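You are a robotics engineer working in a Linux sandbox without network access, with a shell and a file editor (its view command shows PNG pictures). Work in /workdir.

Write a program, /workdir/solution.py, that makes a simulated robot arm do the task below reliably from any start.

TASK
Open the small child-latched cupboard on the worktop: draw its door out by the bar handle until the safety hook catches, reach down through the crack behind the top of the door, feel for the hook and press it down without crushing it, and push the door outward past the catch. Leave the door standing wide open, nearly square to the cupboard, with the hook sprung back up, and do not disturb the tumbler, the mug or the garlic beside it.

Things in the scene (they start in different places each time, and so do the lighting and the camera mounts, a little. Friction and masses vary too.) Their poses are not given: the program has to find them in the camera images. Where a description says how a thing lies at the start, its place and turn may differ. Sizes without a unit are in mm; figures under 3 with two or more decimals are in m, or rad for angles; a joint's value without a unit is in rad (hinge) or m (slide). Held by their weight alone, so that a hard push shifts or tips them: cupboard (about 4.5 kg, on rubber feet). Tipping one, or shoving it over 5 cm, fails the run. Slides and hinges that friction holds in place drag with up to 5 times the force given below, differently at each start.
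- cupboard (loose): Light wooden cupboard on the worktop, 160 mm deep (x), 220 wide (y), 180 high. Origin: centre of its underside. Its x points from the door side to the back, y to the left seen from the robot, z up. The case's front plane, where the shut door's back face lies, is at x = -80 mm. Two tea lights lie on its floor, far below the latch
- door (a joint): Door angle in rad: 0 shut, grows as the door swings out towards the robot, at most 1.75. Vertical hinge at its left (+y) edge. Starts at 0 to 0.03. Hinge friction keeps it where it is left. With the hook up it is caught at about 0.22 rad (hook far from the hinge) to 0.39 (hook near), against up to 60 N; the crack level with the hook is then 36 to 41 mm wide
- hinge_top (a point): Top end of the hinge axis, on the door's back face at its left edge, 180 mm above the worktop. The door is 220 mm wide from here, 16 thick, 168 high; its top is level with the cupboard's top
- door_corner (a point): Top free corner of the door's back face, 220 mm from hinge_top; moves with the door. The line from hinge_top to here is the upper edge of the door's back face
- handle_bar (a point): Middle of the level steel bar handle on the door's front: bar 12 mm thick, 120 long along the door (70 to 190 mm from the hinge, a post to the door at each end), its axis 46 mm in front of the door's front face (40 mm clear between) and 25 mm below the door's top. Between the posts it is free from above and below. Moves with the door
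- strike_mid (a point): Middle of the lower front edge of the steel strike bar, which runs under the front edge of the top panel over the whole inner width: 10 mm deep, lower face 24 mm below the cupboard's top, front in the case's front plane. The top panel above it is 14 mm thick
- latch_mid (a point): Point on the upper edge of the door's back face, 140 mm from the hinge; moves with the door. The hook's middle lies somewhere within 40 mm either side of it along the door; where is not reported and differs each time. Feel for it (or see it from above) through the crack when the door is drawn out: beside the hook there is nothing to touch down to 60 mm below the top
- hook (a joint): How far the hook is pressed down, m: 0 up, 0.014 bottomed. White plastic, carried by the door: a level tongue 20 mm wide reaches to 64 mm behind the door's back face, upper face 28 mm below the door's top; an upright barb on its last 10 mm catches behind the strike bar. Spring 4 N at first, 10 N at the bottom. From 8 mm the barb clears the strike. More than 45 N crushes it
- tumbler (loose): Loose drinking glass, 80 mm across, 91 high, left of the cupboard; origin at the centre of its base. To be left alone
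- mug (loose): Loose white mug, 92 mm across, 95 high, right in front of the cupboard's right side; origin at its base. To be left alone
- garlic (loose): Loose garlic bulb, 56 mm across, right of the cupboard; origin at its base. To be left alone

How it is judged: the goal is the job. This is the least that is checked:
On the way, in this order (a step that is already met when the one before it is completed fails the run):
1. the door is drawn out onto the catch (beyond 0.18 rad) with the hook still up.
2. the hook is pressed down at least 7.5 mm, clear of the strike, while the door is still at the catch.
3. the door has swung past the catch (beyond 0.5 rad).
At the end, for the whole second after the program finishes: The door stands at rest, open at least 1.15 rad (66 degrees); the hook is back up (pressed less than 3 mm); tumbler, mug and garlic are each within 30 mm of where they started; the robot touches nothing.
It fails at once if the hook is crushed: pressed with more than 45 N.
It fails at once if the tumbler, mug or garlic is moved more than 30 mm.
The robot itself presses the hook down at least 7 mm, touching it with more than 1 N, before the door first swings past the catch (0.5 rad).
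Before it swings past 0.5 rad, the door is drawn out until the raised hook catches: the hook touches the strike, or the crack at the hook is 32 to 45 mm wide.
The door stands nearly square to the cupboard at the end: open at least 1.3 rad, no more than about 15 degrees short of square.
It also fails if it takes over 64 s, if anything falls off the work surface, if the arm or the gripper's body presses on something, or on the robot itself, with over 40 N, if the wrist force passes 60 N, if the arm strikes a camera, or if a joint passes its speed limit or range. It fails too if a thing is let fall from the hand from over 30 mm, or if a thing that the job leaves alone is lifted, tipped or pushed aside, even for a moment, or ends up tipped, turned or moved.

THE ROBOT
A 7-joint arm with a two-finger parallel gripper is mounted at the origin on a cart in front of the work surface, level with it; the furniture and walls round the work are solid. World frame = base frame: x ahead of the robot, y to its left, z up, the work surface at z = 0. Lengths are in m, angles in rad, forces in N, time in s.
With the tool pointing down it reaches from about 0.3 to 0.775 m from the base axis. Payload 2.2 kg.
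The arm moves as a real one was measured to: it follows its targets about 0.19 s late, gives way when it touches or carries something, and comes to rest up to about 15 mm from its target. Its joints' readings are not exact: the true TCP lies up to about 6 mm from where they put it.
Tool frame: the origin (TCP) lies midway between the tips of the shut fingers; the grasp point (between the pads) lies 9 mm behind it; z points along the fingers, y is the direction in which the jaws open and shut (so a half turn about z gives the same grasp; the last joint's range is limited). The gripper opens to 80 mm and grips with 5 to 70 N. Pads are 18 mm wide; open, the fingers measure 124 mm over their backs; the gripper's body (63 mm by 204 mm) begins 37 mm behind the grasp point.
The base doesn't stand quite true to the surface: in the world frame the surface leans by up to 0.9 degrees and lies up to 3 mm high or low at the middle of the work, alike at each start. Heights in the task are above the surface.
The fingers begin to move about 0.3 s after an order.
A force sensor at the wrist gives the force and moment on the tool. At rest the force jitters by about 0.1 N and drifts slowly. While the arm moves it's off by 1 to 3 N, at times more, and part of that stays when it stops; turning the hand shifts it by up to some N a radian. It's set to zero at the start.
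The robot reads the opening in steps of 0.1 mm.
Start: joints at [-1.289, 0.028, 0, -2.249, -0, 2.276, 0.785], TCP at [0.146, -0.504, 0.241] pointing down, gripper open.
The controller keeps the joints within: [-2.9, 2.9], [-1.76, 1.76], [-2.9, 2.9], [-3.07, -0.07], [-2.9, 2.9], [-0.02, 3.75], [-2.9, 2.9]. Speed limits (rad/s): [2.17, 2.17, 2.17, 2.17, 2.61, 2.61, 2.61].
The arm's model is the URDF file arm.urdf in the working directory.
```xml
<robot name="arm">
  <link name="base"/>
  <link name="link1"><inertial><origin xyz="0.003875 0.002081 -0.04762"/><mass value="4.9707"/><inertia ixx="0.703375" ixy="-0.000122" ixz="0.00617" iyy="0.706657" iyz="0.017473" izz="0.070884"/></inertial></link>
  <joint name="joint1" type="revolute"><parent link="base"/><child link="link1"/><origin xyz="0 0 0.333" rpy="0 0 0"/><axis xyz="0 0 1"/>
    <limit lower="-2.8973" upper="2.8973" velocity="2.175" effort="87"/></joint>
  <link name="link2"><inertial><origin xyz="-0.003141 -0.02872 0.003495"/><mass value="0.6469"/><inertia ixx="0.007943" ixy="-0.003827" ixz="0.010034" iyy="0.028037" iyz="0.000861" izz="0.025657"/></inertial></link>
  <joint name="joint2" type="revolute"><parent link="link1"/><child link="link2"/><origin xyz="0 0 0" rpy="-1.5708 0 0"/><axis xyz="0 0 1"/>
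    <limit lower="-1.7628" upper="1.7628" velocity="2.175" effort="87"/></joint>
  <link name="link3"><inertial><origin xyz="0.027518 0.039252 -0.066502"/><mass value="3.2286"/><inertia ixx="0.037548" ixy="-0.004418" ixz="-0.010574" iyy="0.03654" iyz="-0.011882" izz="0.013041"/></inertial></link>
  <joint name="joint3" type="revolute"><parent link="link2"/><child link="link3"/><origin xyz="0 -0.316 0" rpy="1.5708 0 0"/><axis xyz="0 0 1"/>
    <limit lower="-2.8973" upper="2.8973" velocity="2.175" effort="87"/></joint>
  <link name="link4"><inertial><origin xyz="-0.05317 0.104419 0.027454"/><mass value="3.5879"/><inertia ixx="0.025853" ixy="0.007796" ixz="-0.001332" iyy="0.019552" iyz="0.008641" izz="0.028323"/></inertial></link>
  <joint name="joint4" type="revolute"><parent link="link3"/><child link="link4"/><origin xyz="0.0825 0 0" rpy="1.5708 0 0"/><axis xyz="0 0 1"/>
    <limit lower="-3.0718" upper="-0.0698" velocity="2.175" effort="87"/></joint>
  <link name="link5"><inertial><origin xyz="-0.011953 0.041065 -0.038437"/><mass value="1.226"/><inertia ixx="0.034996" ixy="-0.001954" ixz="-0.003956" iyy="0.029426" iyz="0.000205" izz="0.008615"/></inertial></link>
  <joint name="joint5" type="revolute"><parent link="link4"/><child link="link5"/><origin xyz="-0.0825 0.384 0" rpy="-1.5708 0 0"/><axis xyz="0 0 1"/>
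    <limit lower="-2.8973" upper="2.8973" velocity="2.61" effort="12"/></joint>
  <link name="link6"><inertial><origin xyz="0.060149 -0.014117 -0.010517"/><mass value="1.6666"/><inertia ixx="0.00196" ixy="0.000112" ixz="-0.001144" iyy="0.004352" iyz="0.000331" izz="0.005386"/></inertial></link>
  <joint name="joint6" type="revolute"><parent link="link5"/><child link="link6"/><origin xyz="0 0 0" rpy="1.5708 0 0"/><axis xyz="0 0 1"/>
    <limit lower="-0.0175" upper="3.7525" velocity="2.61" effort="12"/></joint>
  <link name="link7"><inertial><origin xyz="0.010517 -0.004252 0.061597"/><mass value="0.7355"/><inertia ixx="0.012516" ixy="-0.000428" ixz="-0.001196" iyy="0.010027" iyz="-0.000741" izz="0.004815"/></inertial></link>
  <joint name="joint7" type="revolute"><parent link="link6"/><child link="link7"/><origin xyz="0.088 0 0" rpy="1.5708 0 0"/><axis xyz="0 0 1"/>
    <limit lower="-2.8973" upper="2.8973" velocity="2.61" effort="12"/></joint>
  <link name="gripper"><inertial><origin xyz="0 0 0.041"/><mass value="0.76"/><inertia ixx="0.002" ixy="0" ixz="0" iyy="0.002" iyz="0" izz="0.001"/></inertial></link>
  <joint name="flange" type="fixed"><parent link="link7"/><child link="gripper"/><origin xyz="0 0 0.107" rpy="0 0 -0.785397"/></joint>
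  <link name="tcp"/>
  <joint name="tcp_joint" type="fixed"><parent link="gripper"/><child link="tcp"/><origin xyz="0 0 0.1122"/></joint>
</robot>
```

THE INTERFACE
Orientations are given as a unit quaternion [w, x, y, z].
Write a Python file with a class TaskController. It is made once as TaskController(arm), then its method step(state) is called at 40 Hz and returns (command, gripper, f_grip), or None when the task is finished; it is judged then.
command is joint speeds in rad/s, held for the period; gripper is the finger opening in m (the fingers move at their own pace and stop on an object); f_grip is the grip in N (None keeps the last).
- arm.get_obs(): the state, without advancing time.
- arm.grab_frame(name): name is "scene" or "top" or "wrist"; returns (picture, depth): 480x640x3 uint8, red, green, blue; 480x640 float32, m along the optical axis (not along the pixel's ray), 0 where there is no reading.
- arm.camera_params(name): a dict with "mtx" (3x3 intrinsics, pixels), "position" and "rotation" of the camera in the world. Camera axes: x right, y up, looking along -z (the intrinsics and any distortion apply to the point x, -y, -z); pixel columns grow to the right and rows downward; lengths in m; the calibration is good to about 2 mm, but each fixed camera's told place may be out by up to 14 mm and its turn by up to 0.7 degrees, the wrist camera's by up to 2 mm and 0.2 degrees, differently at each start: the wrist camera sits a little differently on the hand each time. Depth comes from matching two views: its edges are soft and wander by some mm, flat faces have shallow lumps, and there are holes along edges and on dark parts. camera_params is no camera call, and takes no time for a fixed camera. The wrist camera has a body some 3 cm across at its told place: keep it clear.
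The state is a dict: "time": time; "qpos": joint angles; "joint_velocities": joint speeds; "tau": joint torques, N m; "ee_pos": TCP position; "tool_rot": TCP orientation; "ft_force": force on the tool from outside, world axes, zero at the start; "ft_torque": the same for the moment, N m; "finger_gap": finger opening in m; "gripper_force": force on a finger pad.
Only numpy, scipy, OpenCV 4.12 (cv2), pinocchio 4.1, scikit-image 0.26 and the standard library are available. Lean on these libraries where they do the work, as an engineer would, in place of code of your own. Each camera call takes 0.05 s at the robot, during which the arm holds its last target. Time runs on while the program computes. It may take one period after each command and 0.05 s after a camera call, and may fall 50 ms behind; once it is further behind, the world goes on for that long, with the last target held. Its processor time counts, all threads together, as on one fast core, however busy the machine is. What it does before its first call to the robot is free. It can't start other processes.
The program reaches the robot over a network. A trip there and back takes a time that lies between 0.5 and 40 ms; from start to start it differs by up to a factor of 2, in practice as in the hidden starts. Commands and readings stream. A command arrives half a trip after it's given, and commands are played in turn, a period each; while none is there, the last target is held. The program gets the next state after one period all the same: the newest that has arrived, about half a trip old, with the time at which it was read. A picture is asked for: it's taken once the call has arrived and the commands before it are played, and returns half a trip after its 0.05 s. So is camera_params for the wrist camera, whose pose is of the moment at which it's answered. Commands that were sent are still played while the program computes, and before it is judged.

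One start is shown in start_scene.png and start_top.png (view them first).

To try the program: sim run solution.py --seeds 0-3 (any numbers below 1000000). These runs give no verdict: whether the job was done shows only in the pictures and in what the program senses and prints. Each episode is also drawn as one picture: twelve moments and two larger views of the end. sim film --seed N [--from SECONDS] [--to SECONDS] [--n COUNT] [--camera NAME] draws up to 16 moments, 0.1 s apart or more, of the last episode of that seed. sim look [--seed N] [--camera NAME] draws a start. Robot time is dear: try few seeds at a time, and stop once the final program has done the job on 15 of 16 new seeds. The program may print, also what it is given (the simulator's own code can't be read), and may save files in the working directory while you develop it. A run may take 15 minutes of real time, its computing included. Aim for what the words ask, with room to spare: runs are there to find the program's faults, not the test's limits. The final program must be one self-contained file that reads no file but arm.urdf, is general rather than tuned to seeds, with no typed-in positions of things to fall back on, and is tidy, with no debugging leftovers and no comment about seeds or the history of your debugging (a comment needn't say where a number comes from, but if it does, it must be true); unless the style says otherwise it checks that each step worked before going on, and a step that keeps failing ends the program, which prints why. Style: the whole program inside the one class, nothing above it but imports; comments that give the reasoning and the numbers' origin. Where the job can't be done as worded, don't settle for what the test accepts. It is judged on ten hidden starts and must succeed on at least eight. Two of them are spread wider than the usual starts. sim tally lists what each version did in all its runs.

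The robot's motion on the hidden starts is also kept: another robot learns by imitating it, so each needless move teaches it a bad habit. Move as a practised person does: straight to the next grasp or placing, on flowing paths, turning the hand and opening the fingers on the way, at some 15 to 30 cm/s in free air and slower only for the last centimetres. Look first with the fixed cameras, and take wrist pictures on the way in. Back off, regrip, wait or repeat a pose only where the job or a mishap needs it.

View /workdir/start_scene.png

View /workdir/start_top.png

```bash
cd /workdir; ls -la; sim --help; cat arm.urdf | head -5; nproc; python3 -c "import matplotlib; print(1)"
```

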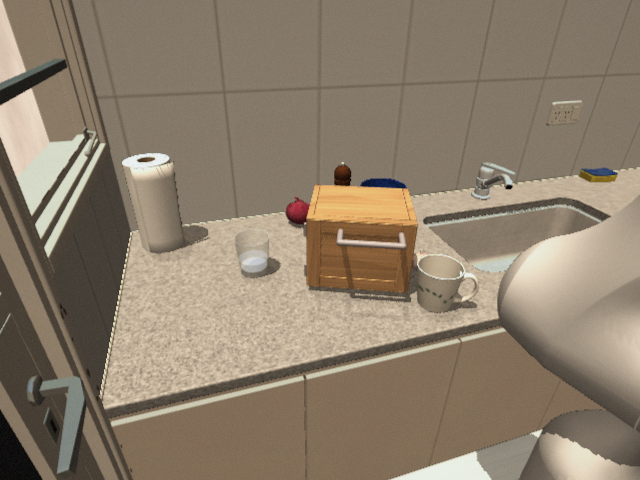

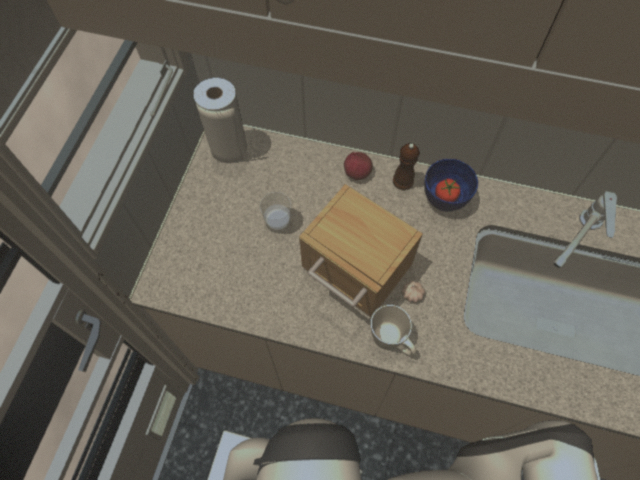

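```text
total 948
drwxr-xr-x  3 agent agent   4096 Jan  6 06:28 .
drwxr-xr-x 23 root  root    4096 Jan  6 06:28 ..
-rw-r--r--  1 agent agent   3571 Jan  1  1970 arm.urdf
drwxr-xr-x  2 agent agent   4096 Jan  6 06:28 pics
-rw-r--r--  1 agent agent 483553 Jan  1  1970 start_scene.png
-rw-r--r--  1 agent agent 465445 Jan  1  1970 start_top.png
usage: sim [-h] {run,look,film,tally} ...

positional arguments:
  {run,look,film,tally}

options:
  -h, --help            show this help message and exit
<robot name="arm">
  <link name="base"/>
  <link name="link1"><inertial><origin xyz="0.003875 0.002081 -0.04762"/><mass value="4.9707"/><inertia ixx="0.703375" ixy="-0.000122" ixz="0.00617" iyy="0.706657" iyz="0.017473" izz="0.070884"/></inertial></link>
  <joint name="joint1" type="revolute"><parent link="base"/><child link="link1"/><origin xyz="0 0 0.333" rpy="0 0 0"/><axis xyz="0 0 1"/>
    <limit lower="-2.8973" upper="2.8973" velocity="2.175" effort="87"/></joint>
4
Traceback (most recent call last):
  File "<string>", line 1, in <module>
    import matplotlib; print(1)
    ^^^^^^^^^^^^^^^^^
ModuleNotFoundError: No module named 'matplotlib'
```

```bash
cd /workdir; for c in run look film tally; do sim $c --help; done; ls pics; sim tally; python3 -V
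```

```text
usage: sim run [-h] [--seeds SEEDS] [--film] program

positional arguments:
  program

options:
  -h, --help     show this help message and exit
  --seeds SEEDS
  --film
usage: sim look [-h] [--seed SEED] [--camera CAMERA]

options:
  -h, --help       show this help message and exit
  --seed SEED
  --camera CAMERA
usage: sim film [-h] [--seed SEED] [--from START] [--to STOP] [--n N]
                [--camera CAMERA]

options:
  -h, --help       show this help message and exit
  --seed SEED
  --from START
  --to STOP
  --n N
  --camera CAMERA
usage: sim tally [-h] [program]

positional arguments:
  program

options:
  -h, --help  show this help message and exit
no runs yet
Python 3.13.15
```

```bash
cd /workdir; for s in 1 2 3; do sim look --seed $s; done; sim look --seed 1 --camera wrist; ls pics
```

```text
picture: /workdir/pics/look_1.png
picture: /workdir/pics/look_2.png
picture: /workdir/pics/look_3.png
picture: /workdir/pics/look_4.png
look_1.png
look_2.png
look_3.png
look_4.png
```

View /workdir/pics/look_1.png

View /workdir/pics/look_2.png

View /workdir/pics/look_3.png

View /workdir/pics/look_4.png

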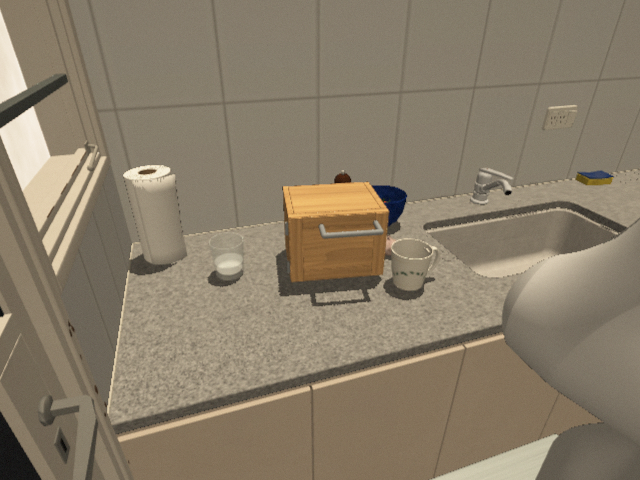

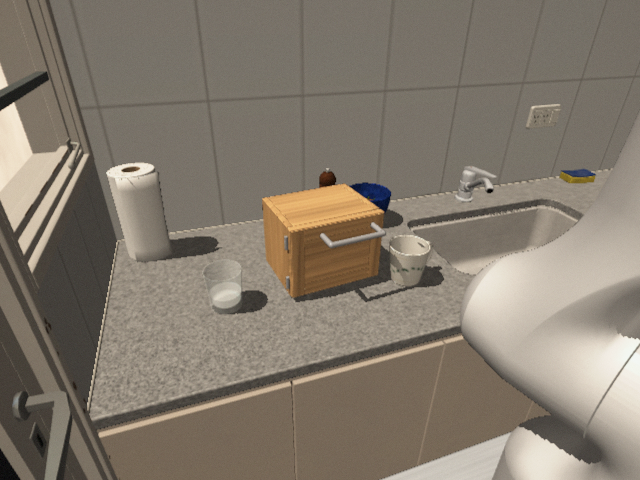

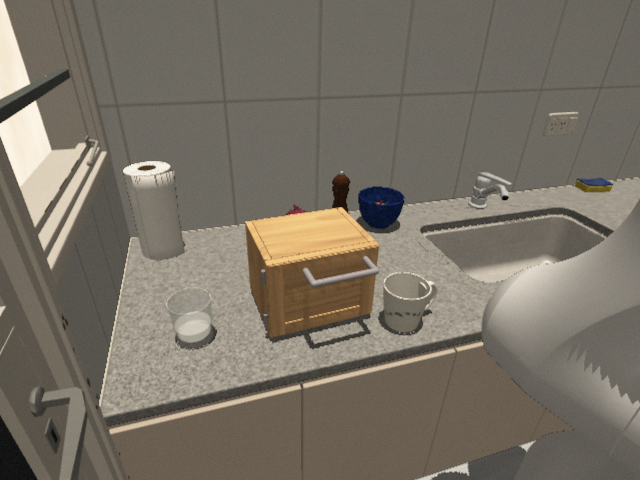

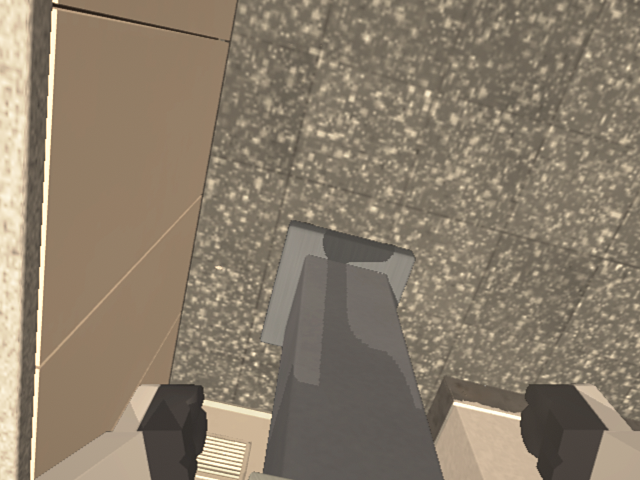

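```bash
cd /workdir; mkdir -p d; cat > cap.py <<'E'
import numpy as np, pickle, time
class TaskController:
    def __init__(s, arm):
        s.arm=arm
    def step(s, st):
        a=s.arm; o={'st':st}
        for n in ('scene','top','wrist'):
            o[n]=(a.grab_frame(n), a.camera_params(n))
        print(st); print([o[n][1] for n in ('scene','top','wrist')])
        pickle.dump(o,open('d/cap_%d.pkl'%int(time.time()*1000),'wb'))
        return None
E
time sim run cap.py --seeds 0-3; ls d
```

```text
seed 0: ran (1.6 s)
  peaks (forces smoothed over 0.04 s; joint_speed as a share of its limit): {'wrist_N': 0.07, 'joint_speed': 0.0}
  printed:
    {'time': 0.0, 'qpos': array([-1.28910478e+00,  2.89024872e-02,  1.09305727e-04, -2.24987651e+00,
            2.55849319e-08,  2.27627880e+00,  7.85409097e-01]), 'joint_velocities': array([-0.00169547, -0.00043333, -0.00134225,  0.00070055,  0.00087919,
            0.00277381,  0.00030541]), 'tau': array([-1.14055769e-01, -2.92316953e+01, -2.10215012e-02,  2.12937135e+01,
            4.76812081e-01,  2.38997619e+00,  1.12011751e-01]), 'ee_pos': array([ 0.14583253, -0.50372944,  0.24002159]), 'tool_rot': array([-7.52321911e-04,  7.99397353e-01, -6.00801390e-01, -9.98383438e-04]), 'ft_force': array([0., 0., 0.]), 'ft_torque': array([-0.00400834, -0.00259274, -0.00602917]), 'gripper_force': 0.0, 'finger_gap': 0.08053500000000001}
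    [{'mtx': array([[397.63073791,   0.        , 316.76070049],
           [  0.        , 397.63073791, 240.9080605 ],
           [  0.        ,   0.        ,   1.        ]]), 'position': array([-0.11216802,  0.27105936,  0.55297793]), 'rotation': array([-0.48572784, -0.29692297,  0.39812002,  0.71930916])}, {'mtx': array([[557.79233797,   0.        , 319.50070244],
           [  0.        , 557.79233797, 237.41115719],
           [  0.        ,   0.        ,   1.        ]]), 'position': array([ 0.05630743, -0.12035723,  1.30470111]), 'rotation': array([ 0.78197378,  0.18829098, -0.13243508, -0.57924474])}, {'mtx': array([[455.98920741,   0.        , 322.13758141],
           [  0.        , 455.98920741, 239.71081662],
           [  0.        ,   0.        ,   1.        ]]), 'position': array([ 0.17929459, -0.57730418,  0.33158437]), 'rotation': array([-0.13830464,  0.02552788, -0.1861278 ,  0.97240763])}]
seed 1: ran (1.54 s)
  peaks (forces smoothed over 0.04 s; joint_speed as a share of its limit): {'wrist_N': 0.07, 'joint_speed': 0.0}
  printed:
    {'time': 0.0, 'qpos': array([-1.28909892e+00,  2.89078564e-02,  1.01135221e-04, -2.24988235e+00,
            1.68060138e-06,  2.27629429e+00,  7.85397517e-01]), 'joint_velocities': array([-0.00144885,  0.00019298,  0.00187533,  0.00215952,  0.00109088,
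            0.00149368,  0.00078857]), 'tau': array([-1.07619932e-01, -2.91838066e+01,  2.00036057e-03,  2.13507197e+01,
            5.19470760e-01,  2.40836882e+00,  1.11261942e-01]), 'ee_pos': array([ 0.14583167, -0.50373025,  0.2400176 ]), 'tool_rot': array([-7.51447342e-04,  7.99399817e-01, -6.00798115e-01, -9.96353921e-04]), 'ft_force': array([0., 0., 0.]), 'ft_torque': array([ 0.00594965, -0.01361252,  0.0040274 ]), 'gripper_force': 0.0, 'finger_gap': 0.08053500000000001}
    [{'mtx': array([[397.63073791,   0.        , 316.76070049],
           [  0.        , 397.63073791, 240.9080605 ],
           [  0.        ,   0.        ,   1.        ]]), 'position': array([-0.09254279,  0.29184013,  0.54820961]), 'rotation': array([-0.50417054, -0.30056604,  0.39993281,  0.70393599])}, {'mtx': array([[557.79233797,   0.        , 319.50070244],
           [  0.        , 557.79233797, 237.41115719],
           [  0.        ,   0.        ,   1.        ]]), 'position': array([ 0.04617431, -0.12789613,  1.29378731]), 'rotation': array([ 0.77796779,  0.18416397, -0.12032247, -0.58853398])}, {'mtx': array([[455.98920741,   0.        , 322.13758141],
           [  0.        , 455.98920741, 239.71081662],
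           [  0.        ,   0.        ,   1.        ]]), 'position': array([ 0.17929558, -0.57730398,  0.33158422]), 'rotation': array([-0.13830474,  0.02552787, -0.18612782,  0.97240761])}]
seed 2: ran (1.53 s)
  peaks (forces smoothed over 0.04 s; joint_speed as a share of its limit): {'wrist_N': 0.07, 'joint_speed': 0.0}
  printed:
    {'time': 0.0, 'qpos': array([-1.28909103e+00,  2.89080569e-02,  1.04903313e-04, -2.24987706e+00,
           -4.69354558e-06,  2.27629899e+00,  7.85401422e-01]), 'joint_velocities': array([ 0.0010423 ,  0.00086586,  0.00106513, -0.00052894,  0.00088269,
            0.00063317,  0.00026726]), 'tau': array([ -0.1149197 , -29.22776299,  -0.06957314,  21.29319117,
             0.48993171,   2.39322633,   0.06021251]), 'ee_pos': array([ 0.14583775, -0.50373177,  0.2400202 ]), 'tool_rot': array([-7.46606202e-04,  7.99403393e-01, -6.00793367e-01, -9.93872043e-04]), 'ft_force': array([0., 0., 0.]), 'ft_torque': array([ 0.0014984 ,  0.00781724, -0.00425756]), 'gripper_force': 0.0, 'finger_gap': 0.08053500000000001}
    [{'mtx': array([[397.63073791,   0.        , 316.76070049],
           [  0.        , 397.63073791, 240.9080605 ],
           [  0.        ,   0.        ,   1.        ]]), 'position': array([-0.11939558,  0.27719671,  0.55372287]), 'rotation': array([-0.50171893, -0.29366733,  0.39901657,  0.70910041])}, {'mtx': array([[557.79233797,   0.        , 319.50070244],
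           [  0.        , 557.79233797, 237.41115719],
           [  0.        ,   0.        ,   1.        ]]), 'position': array([ 0.03951191, -0.13970403,  1.33146323]), 'rotation': array([ 0.77639731,  0.19034888, -0.12624324, -0.58739865])}, {'mtx': array([[455.98920741,   0.        , 322.13758141],
           [  0.        , 455.98920741, 239.71081662],
           [  0.        ,   0.        ,   1.        ]]), 'position': array([ 0.17929608, -0.57730349,  0.33158432]), 'rotation': array([-0.13830476,  0.02552789, -0.18612778,  0.97240761])}]
seed 3: ran (1.6 s)
  peaks (forces smoothed over 0.04 s; joint_speed as a share of its limit): {'wrist_N': 0.07, 'joint_speed': 0.0}
  printed:
    {'time': 0.0, 'qpos': array([-1.28909671e+00,  2.89070028e-02,  9.90516578e-05, -2.24987773e+00,
            9.56581711e-06,  2.27629121e+00,  7.85403269e-01]), 'joint_velocities': array([ 1.61987339e-04,  1.19870737e-03, -2.78355584e-04, -1.36274559e-04,
            6.56339051e-05, -8.12581707e-04,  4.73305569e-05]), 'tau': array([ -0.06630015, -29.20731285,  -0.04457096,  21.24945665,
             0.48868669,   2.42102215,   0.12125653]), 'ee_pos': array([ 0.14583291, -0.50373122,  0.24001978]), 'tool_rot': array([-7.53100348e-04,  7.99396589e-01, -6.00802413e-01, -9.93619133e-04]), 'ft_force': array([0., 0., 0.]), 'ft_torque': array([-0.00395975, -0.00550477, -0.00841774]), 'gripper_force': 0.0, 'finger_gap': 0.08053500000000001}
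    [{'mtx': array([[397.63073791,   0.        , 316.76070049],
           [  0.        , 397.63073791, 240.9080605 ],
           [  0.        ,   0.        ,   1.        ]]), 'position': array([-0.10723268,  0.29061999,  0.55871214]), 'rotation': array([-0.51768084, -0.29320234,  0.40530561,  0.69409387])}, {'mtx': array([[557.79233797,   0.        , 319.50070244],
           [  0.        , 557.79233797, 237.41115719],
           [  0.        ,   0.        ,   1.        ]]), 'position': array([ 0.05382191, -0.13954993,  1.32467391]), 'rotation': array([ 0.78941715,  0.18291376, -0.12546209, -0.57238308])}, {'mtx': array([[455.98920741,   0.        , 322.13758141],
           [  0.        , 455.98920741, 239.71081662],
           [  0.        ,   0.        ,   1.        ]]), 'position': array([ 0.17929503, -0.57730421,  0.33158425]), 'rotation': array([-0.13830464,  0.02552788, -0.1861278 ,  0.97240763])}]
4 run
cap_1799216939692.pkl
cap_1799216939710.pkl
cap_1799216939849.pkl
cap_1799216940585.pkl

real	0m4.502s
user	0m0.025s
sys	0m0.004s
```

```bash
cd /workdir; cat > u.py <<'E'
import numpy as np, cv2, pickle, glob
from scipy.spatial.transform import Rotation as Rot
def R_(q): return Rot.from_quat(q,scalar_first=True).as_matrix()
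def cloud(fr,cp):
    img,d=fr; K=cp['mtx']; v,u=np.mgrid[:480,:640]
    P=np.stack([(u-K[0,2])/K[0,0]*d,-(v-K[1,2])/K[1,1]*d,-d],-1)
    return P@R_(cp['rotation']).T+cp['position'], d>0
def plan(P,C,x0,x1,y0,y1,res,zmax=9):
    H=int((x1-x0)/res);W=int((y1-y0)/res)
    m=P[:,2]<zmax;P=P[m];C=C[m]
    o=np.argsort(P[:,2]);P=P[o];C=C[o]
    i=((x1-P[:,0])/res).astype(int);j=((y1-P[:,1])/res).astype(int)
    k=(i>=0)&(i<H)&(j>=0)&(j<W)
    im=np.zeros((H,W,3),np.uint8);im[i[k],j[k]]=C[k][:,::-1]
    z=np.zeros((H,W),np.uint8);z[i[k],j[k]]=np.clip((P[k,2]+.03)*1000,1,255)
    return im,cv2.applyColorMap(z,cv2.COLORMAP_TURBO)
E
cat > v.py <<'E'
from u import *
rows=[]
for f in sorted(glob.glob('d/cap*')):
    o=pickle.load(open(f,'rb')); r=[]
    for n in('scene','top'):
        P,m=cloud(*o[n]); r+=plan(P[m],o[n][0][0][m],0.2,1.0,-.4,.6,.0025,.6)
    rows.append(np.hstack(r))
cv2.imwrite('a.png',np.vstack(rows))
st=o['st'];R=R_(st['tool_rot']);cp=o['wrist'][1]
print(R,R.T@(cp['position']-st['ee_pos']),R.T@R_(cp['rotation']))
E
python3 v.py
```

View /workdir/a.png

```text
[[ 2.78073387e-01 -9.60559583e-01 -6.92218056e-04]
 [-9.60556578e-01 -2.78074249e-01  2.40246860e-03]
 [-2.50020225e-03 -3.14797437e-06 -9.99996874e-01]] [ 0.07974868 -0.01168336 -0.09176242] [[ 4.27375108e-04  9.30330520e-01  3.66721885e-01]
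 [ 9.99998228e-01 -1.06997000e-03  1.54899780e-03]
 [ 1.83346134e-03  3.66720573e-01 -9.30329329e-01]]
```

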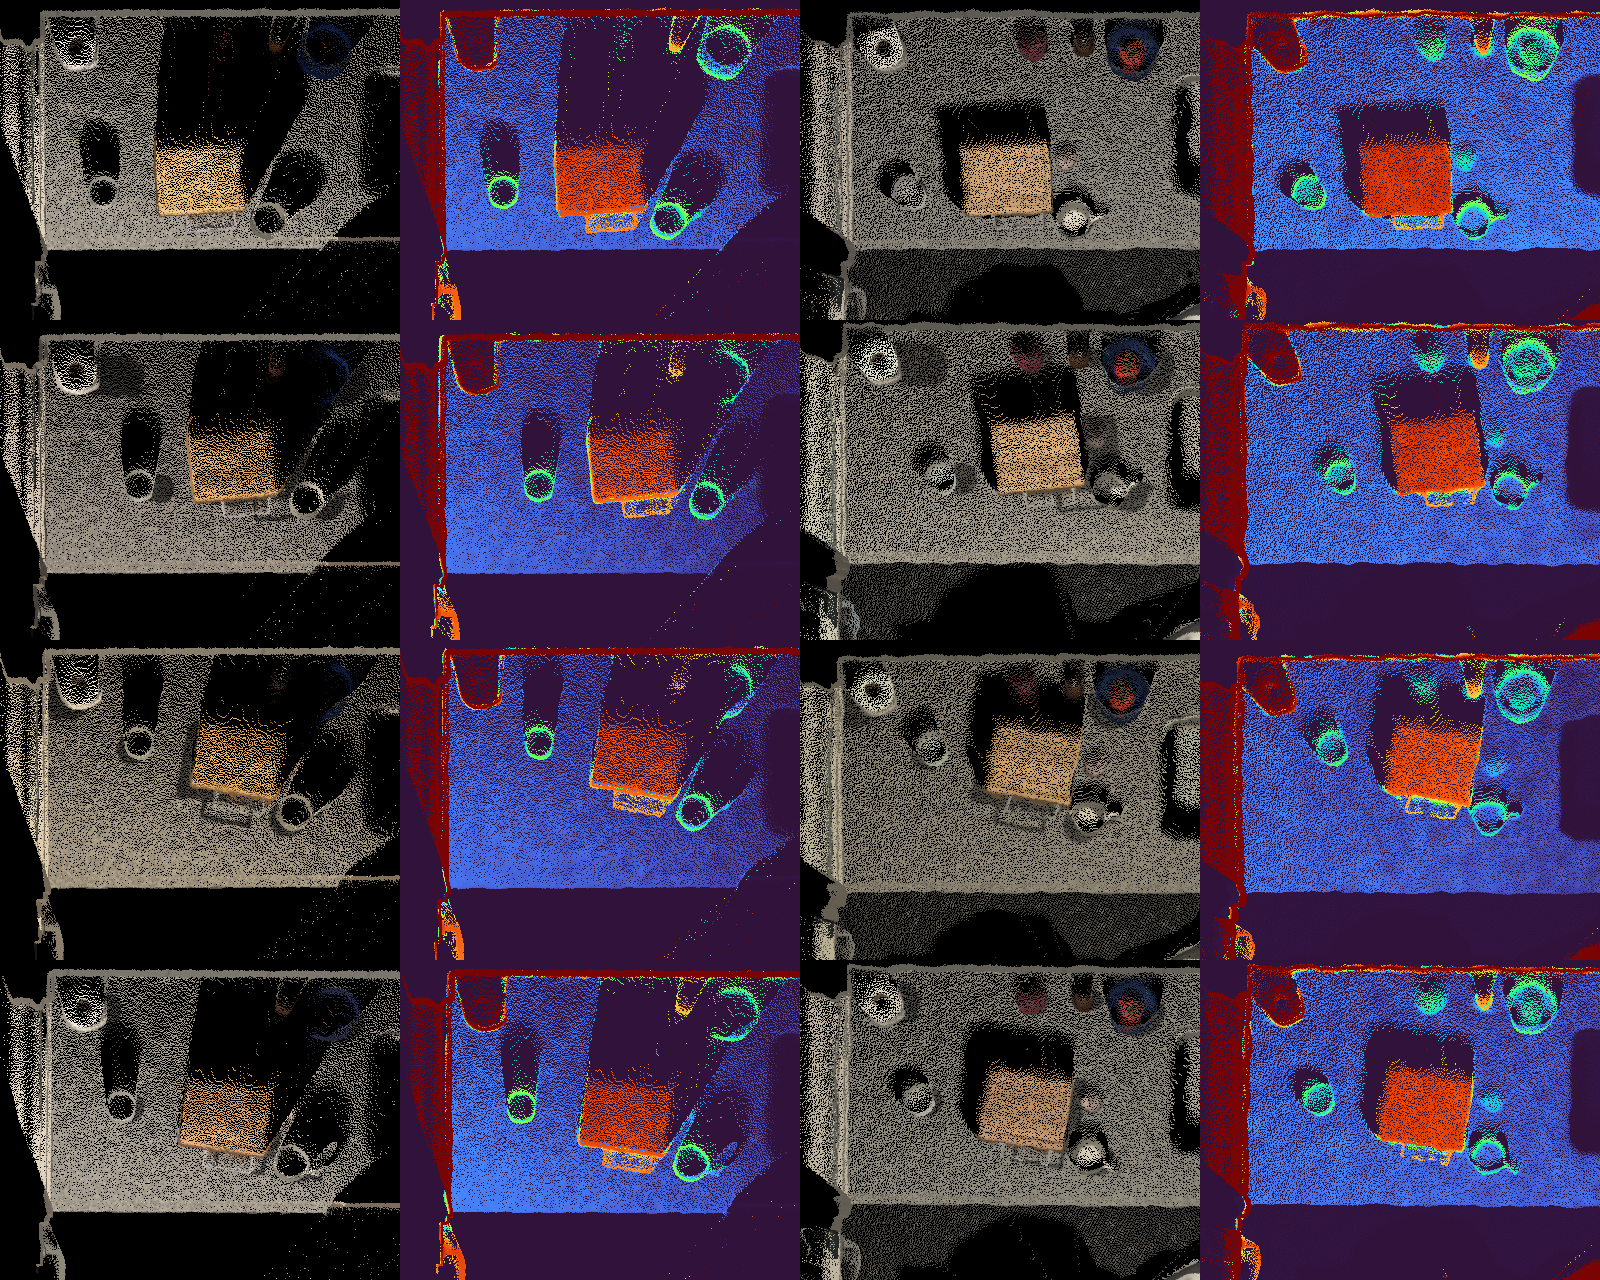

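```bash
cd /workdir; cat > v.py <<'E'
from u import *
o=pickle.load(open(sorted(glob.glob('d/cap*'))[0],'rb'))
d=o['wrist'][0][1]; print(d[d>0].min(), d[400:480:20,160:200:10])
PP=[];CC=[]
for n in('scene','top'):
    P,m=cloud(*o[n]);PP.append(P[m]);CC.append(o[n][0][0][m])
P=np.vstack(PP);C=np.vstack(CC)
k=np.abs(P[:,1])<.3
a,_=plan(P[k][:,[2,0,1]]*[1,-1,1],C[k],-.2,1.2,-1.1,.3,.002)
k=P[:,2]>.22
b,_=plan(P[k],C[k],-.3,1.1,-.7,.7,.002)
cv2.imwrite('a.png',np.hstack([a,b]))
for f in sorted(glob.glob('d/cap*')):
  o=pickle.load(open(f,'rb'))
  P,m=cloud(*o['top']);P=P[m]
  k=(np.abs(P[:,1])<.3)&(P[:,2]>.4)&(P[:,0]>.4)&(P[:,0]<.85)
  print(np.percentile(P[k],[1,50],axis=0))
E
python3 v.py
```

View /workdir/a.png

```text
0.079941384 [[0.10190156 0.10143019 0.10314638 0.10317229]
 [0.09616274 0.09645949 0.09501456 0.0972557 ]
 [0.09614345 0.09560184 0.0956442  0.09610271]
 [0.09824307 0.09718281 0.0980569  0.09904422]]
Traceback (most recent call last):
  File "/workdir/v.py", line 12, in <module>
    cv2.imwrite('a.png',np.hstack([a,b]))
                        ~~~~~~~~~^^^^^^^
ValueError: all the input array dimensions except for the concatenation axis must match exactly, but along dimension 0, the array at index 0 has size 699 and the array at index 1 has size 700
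```

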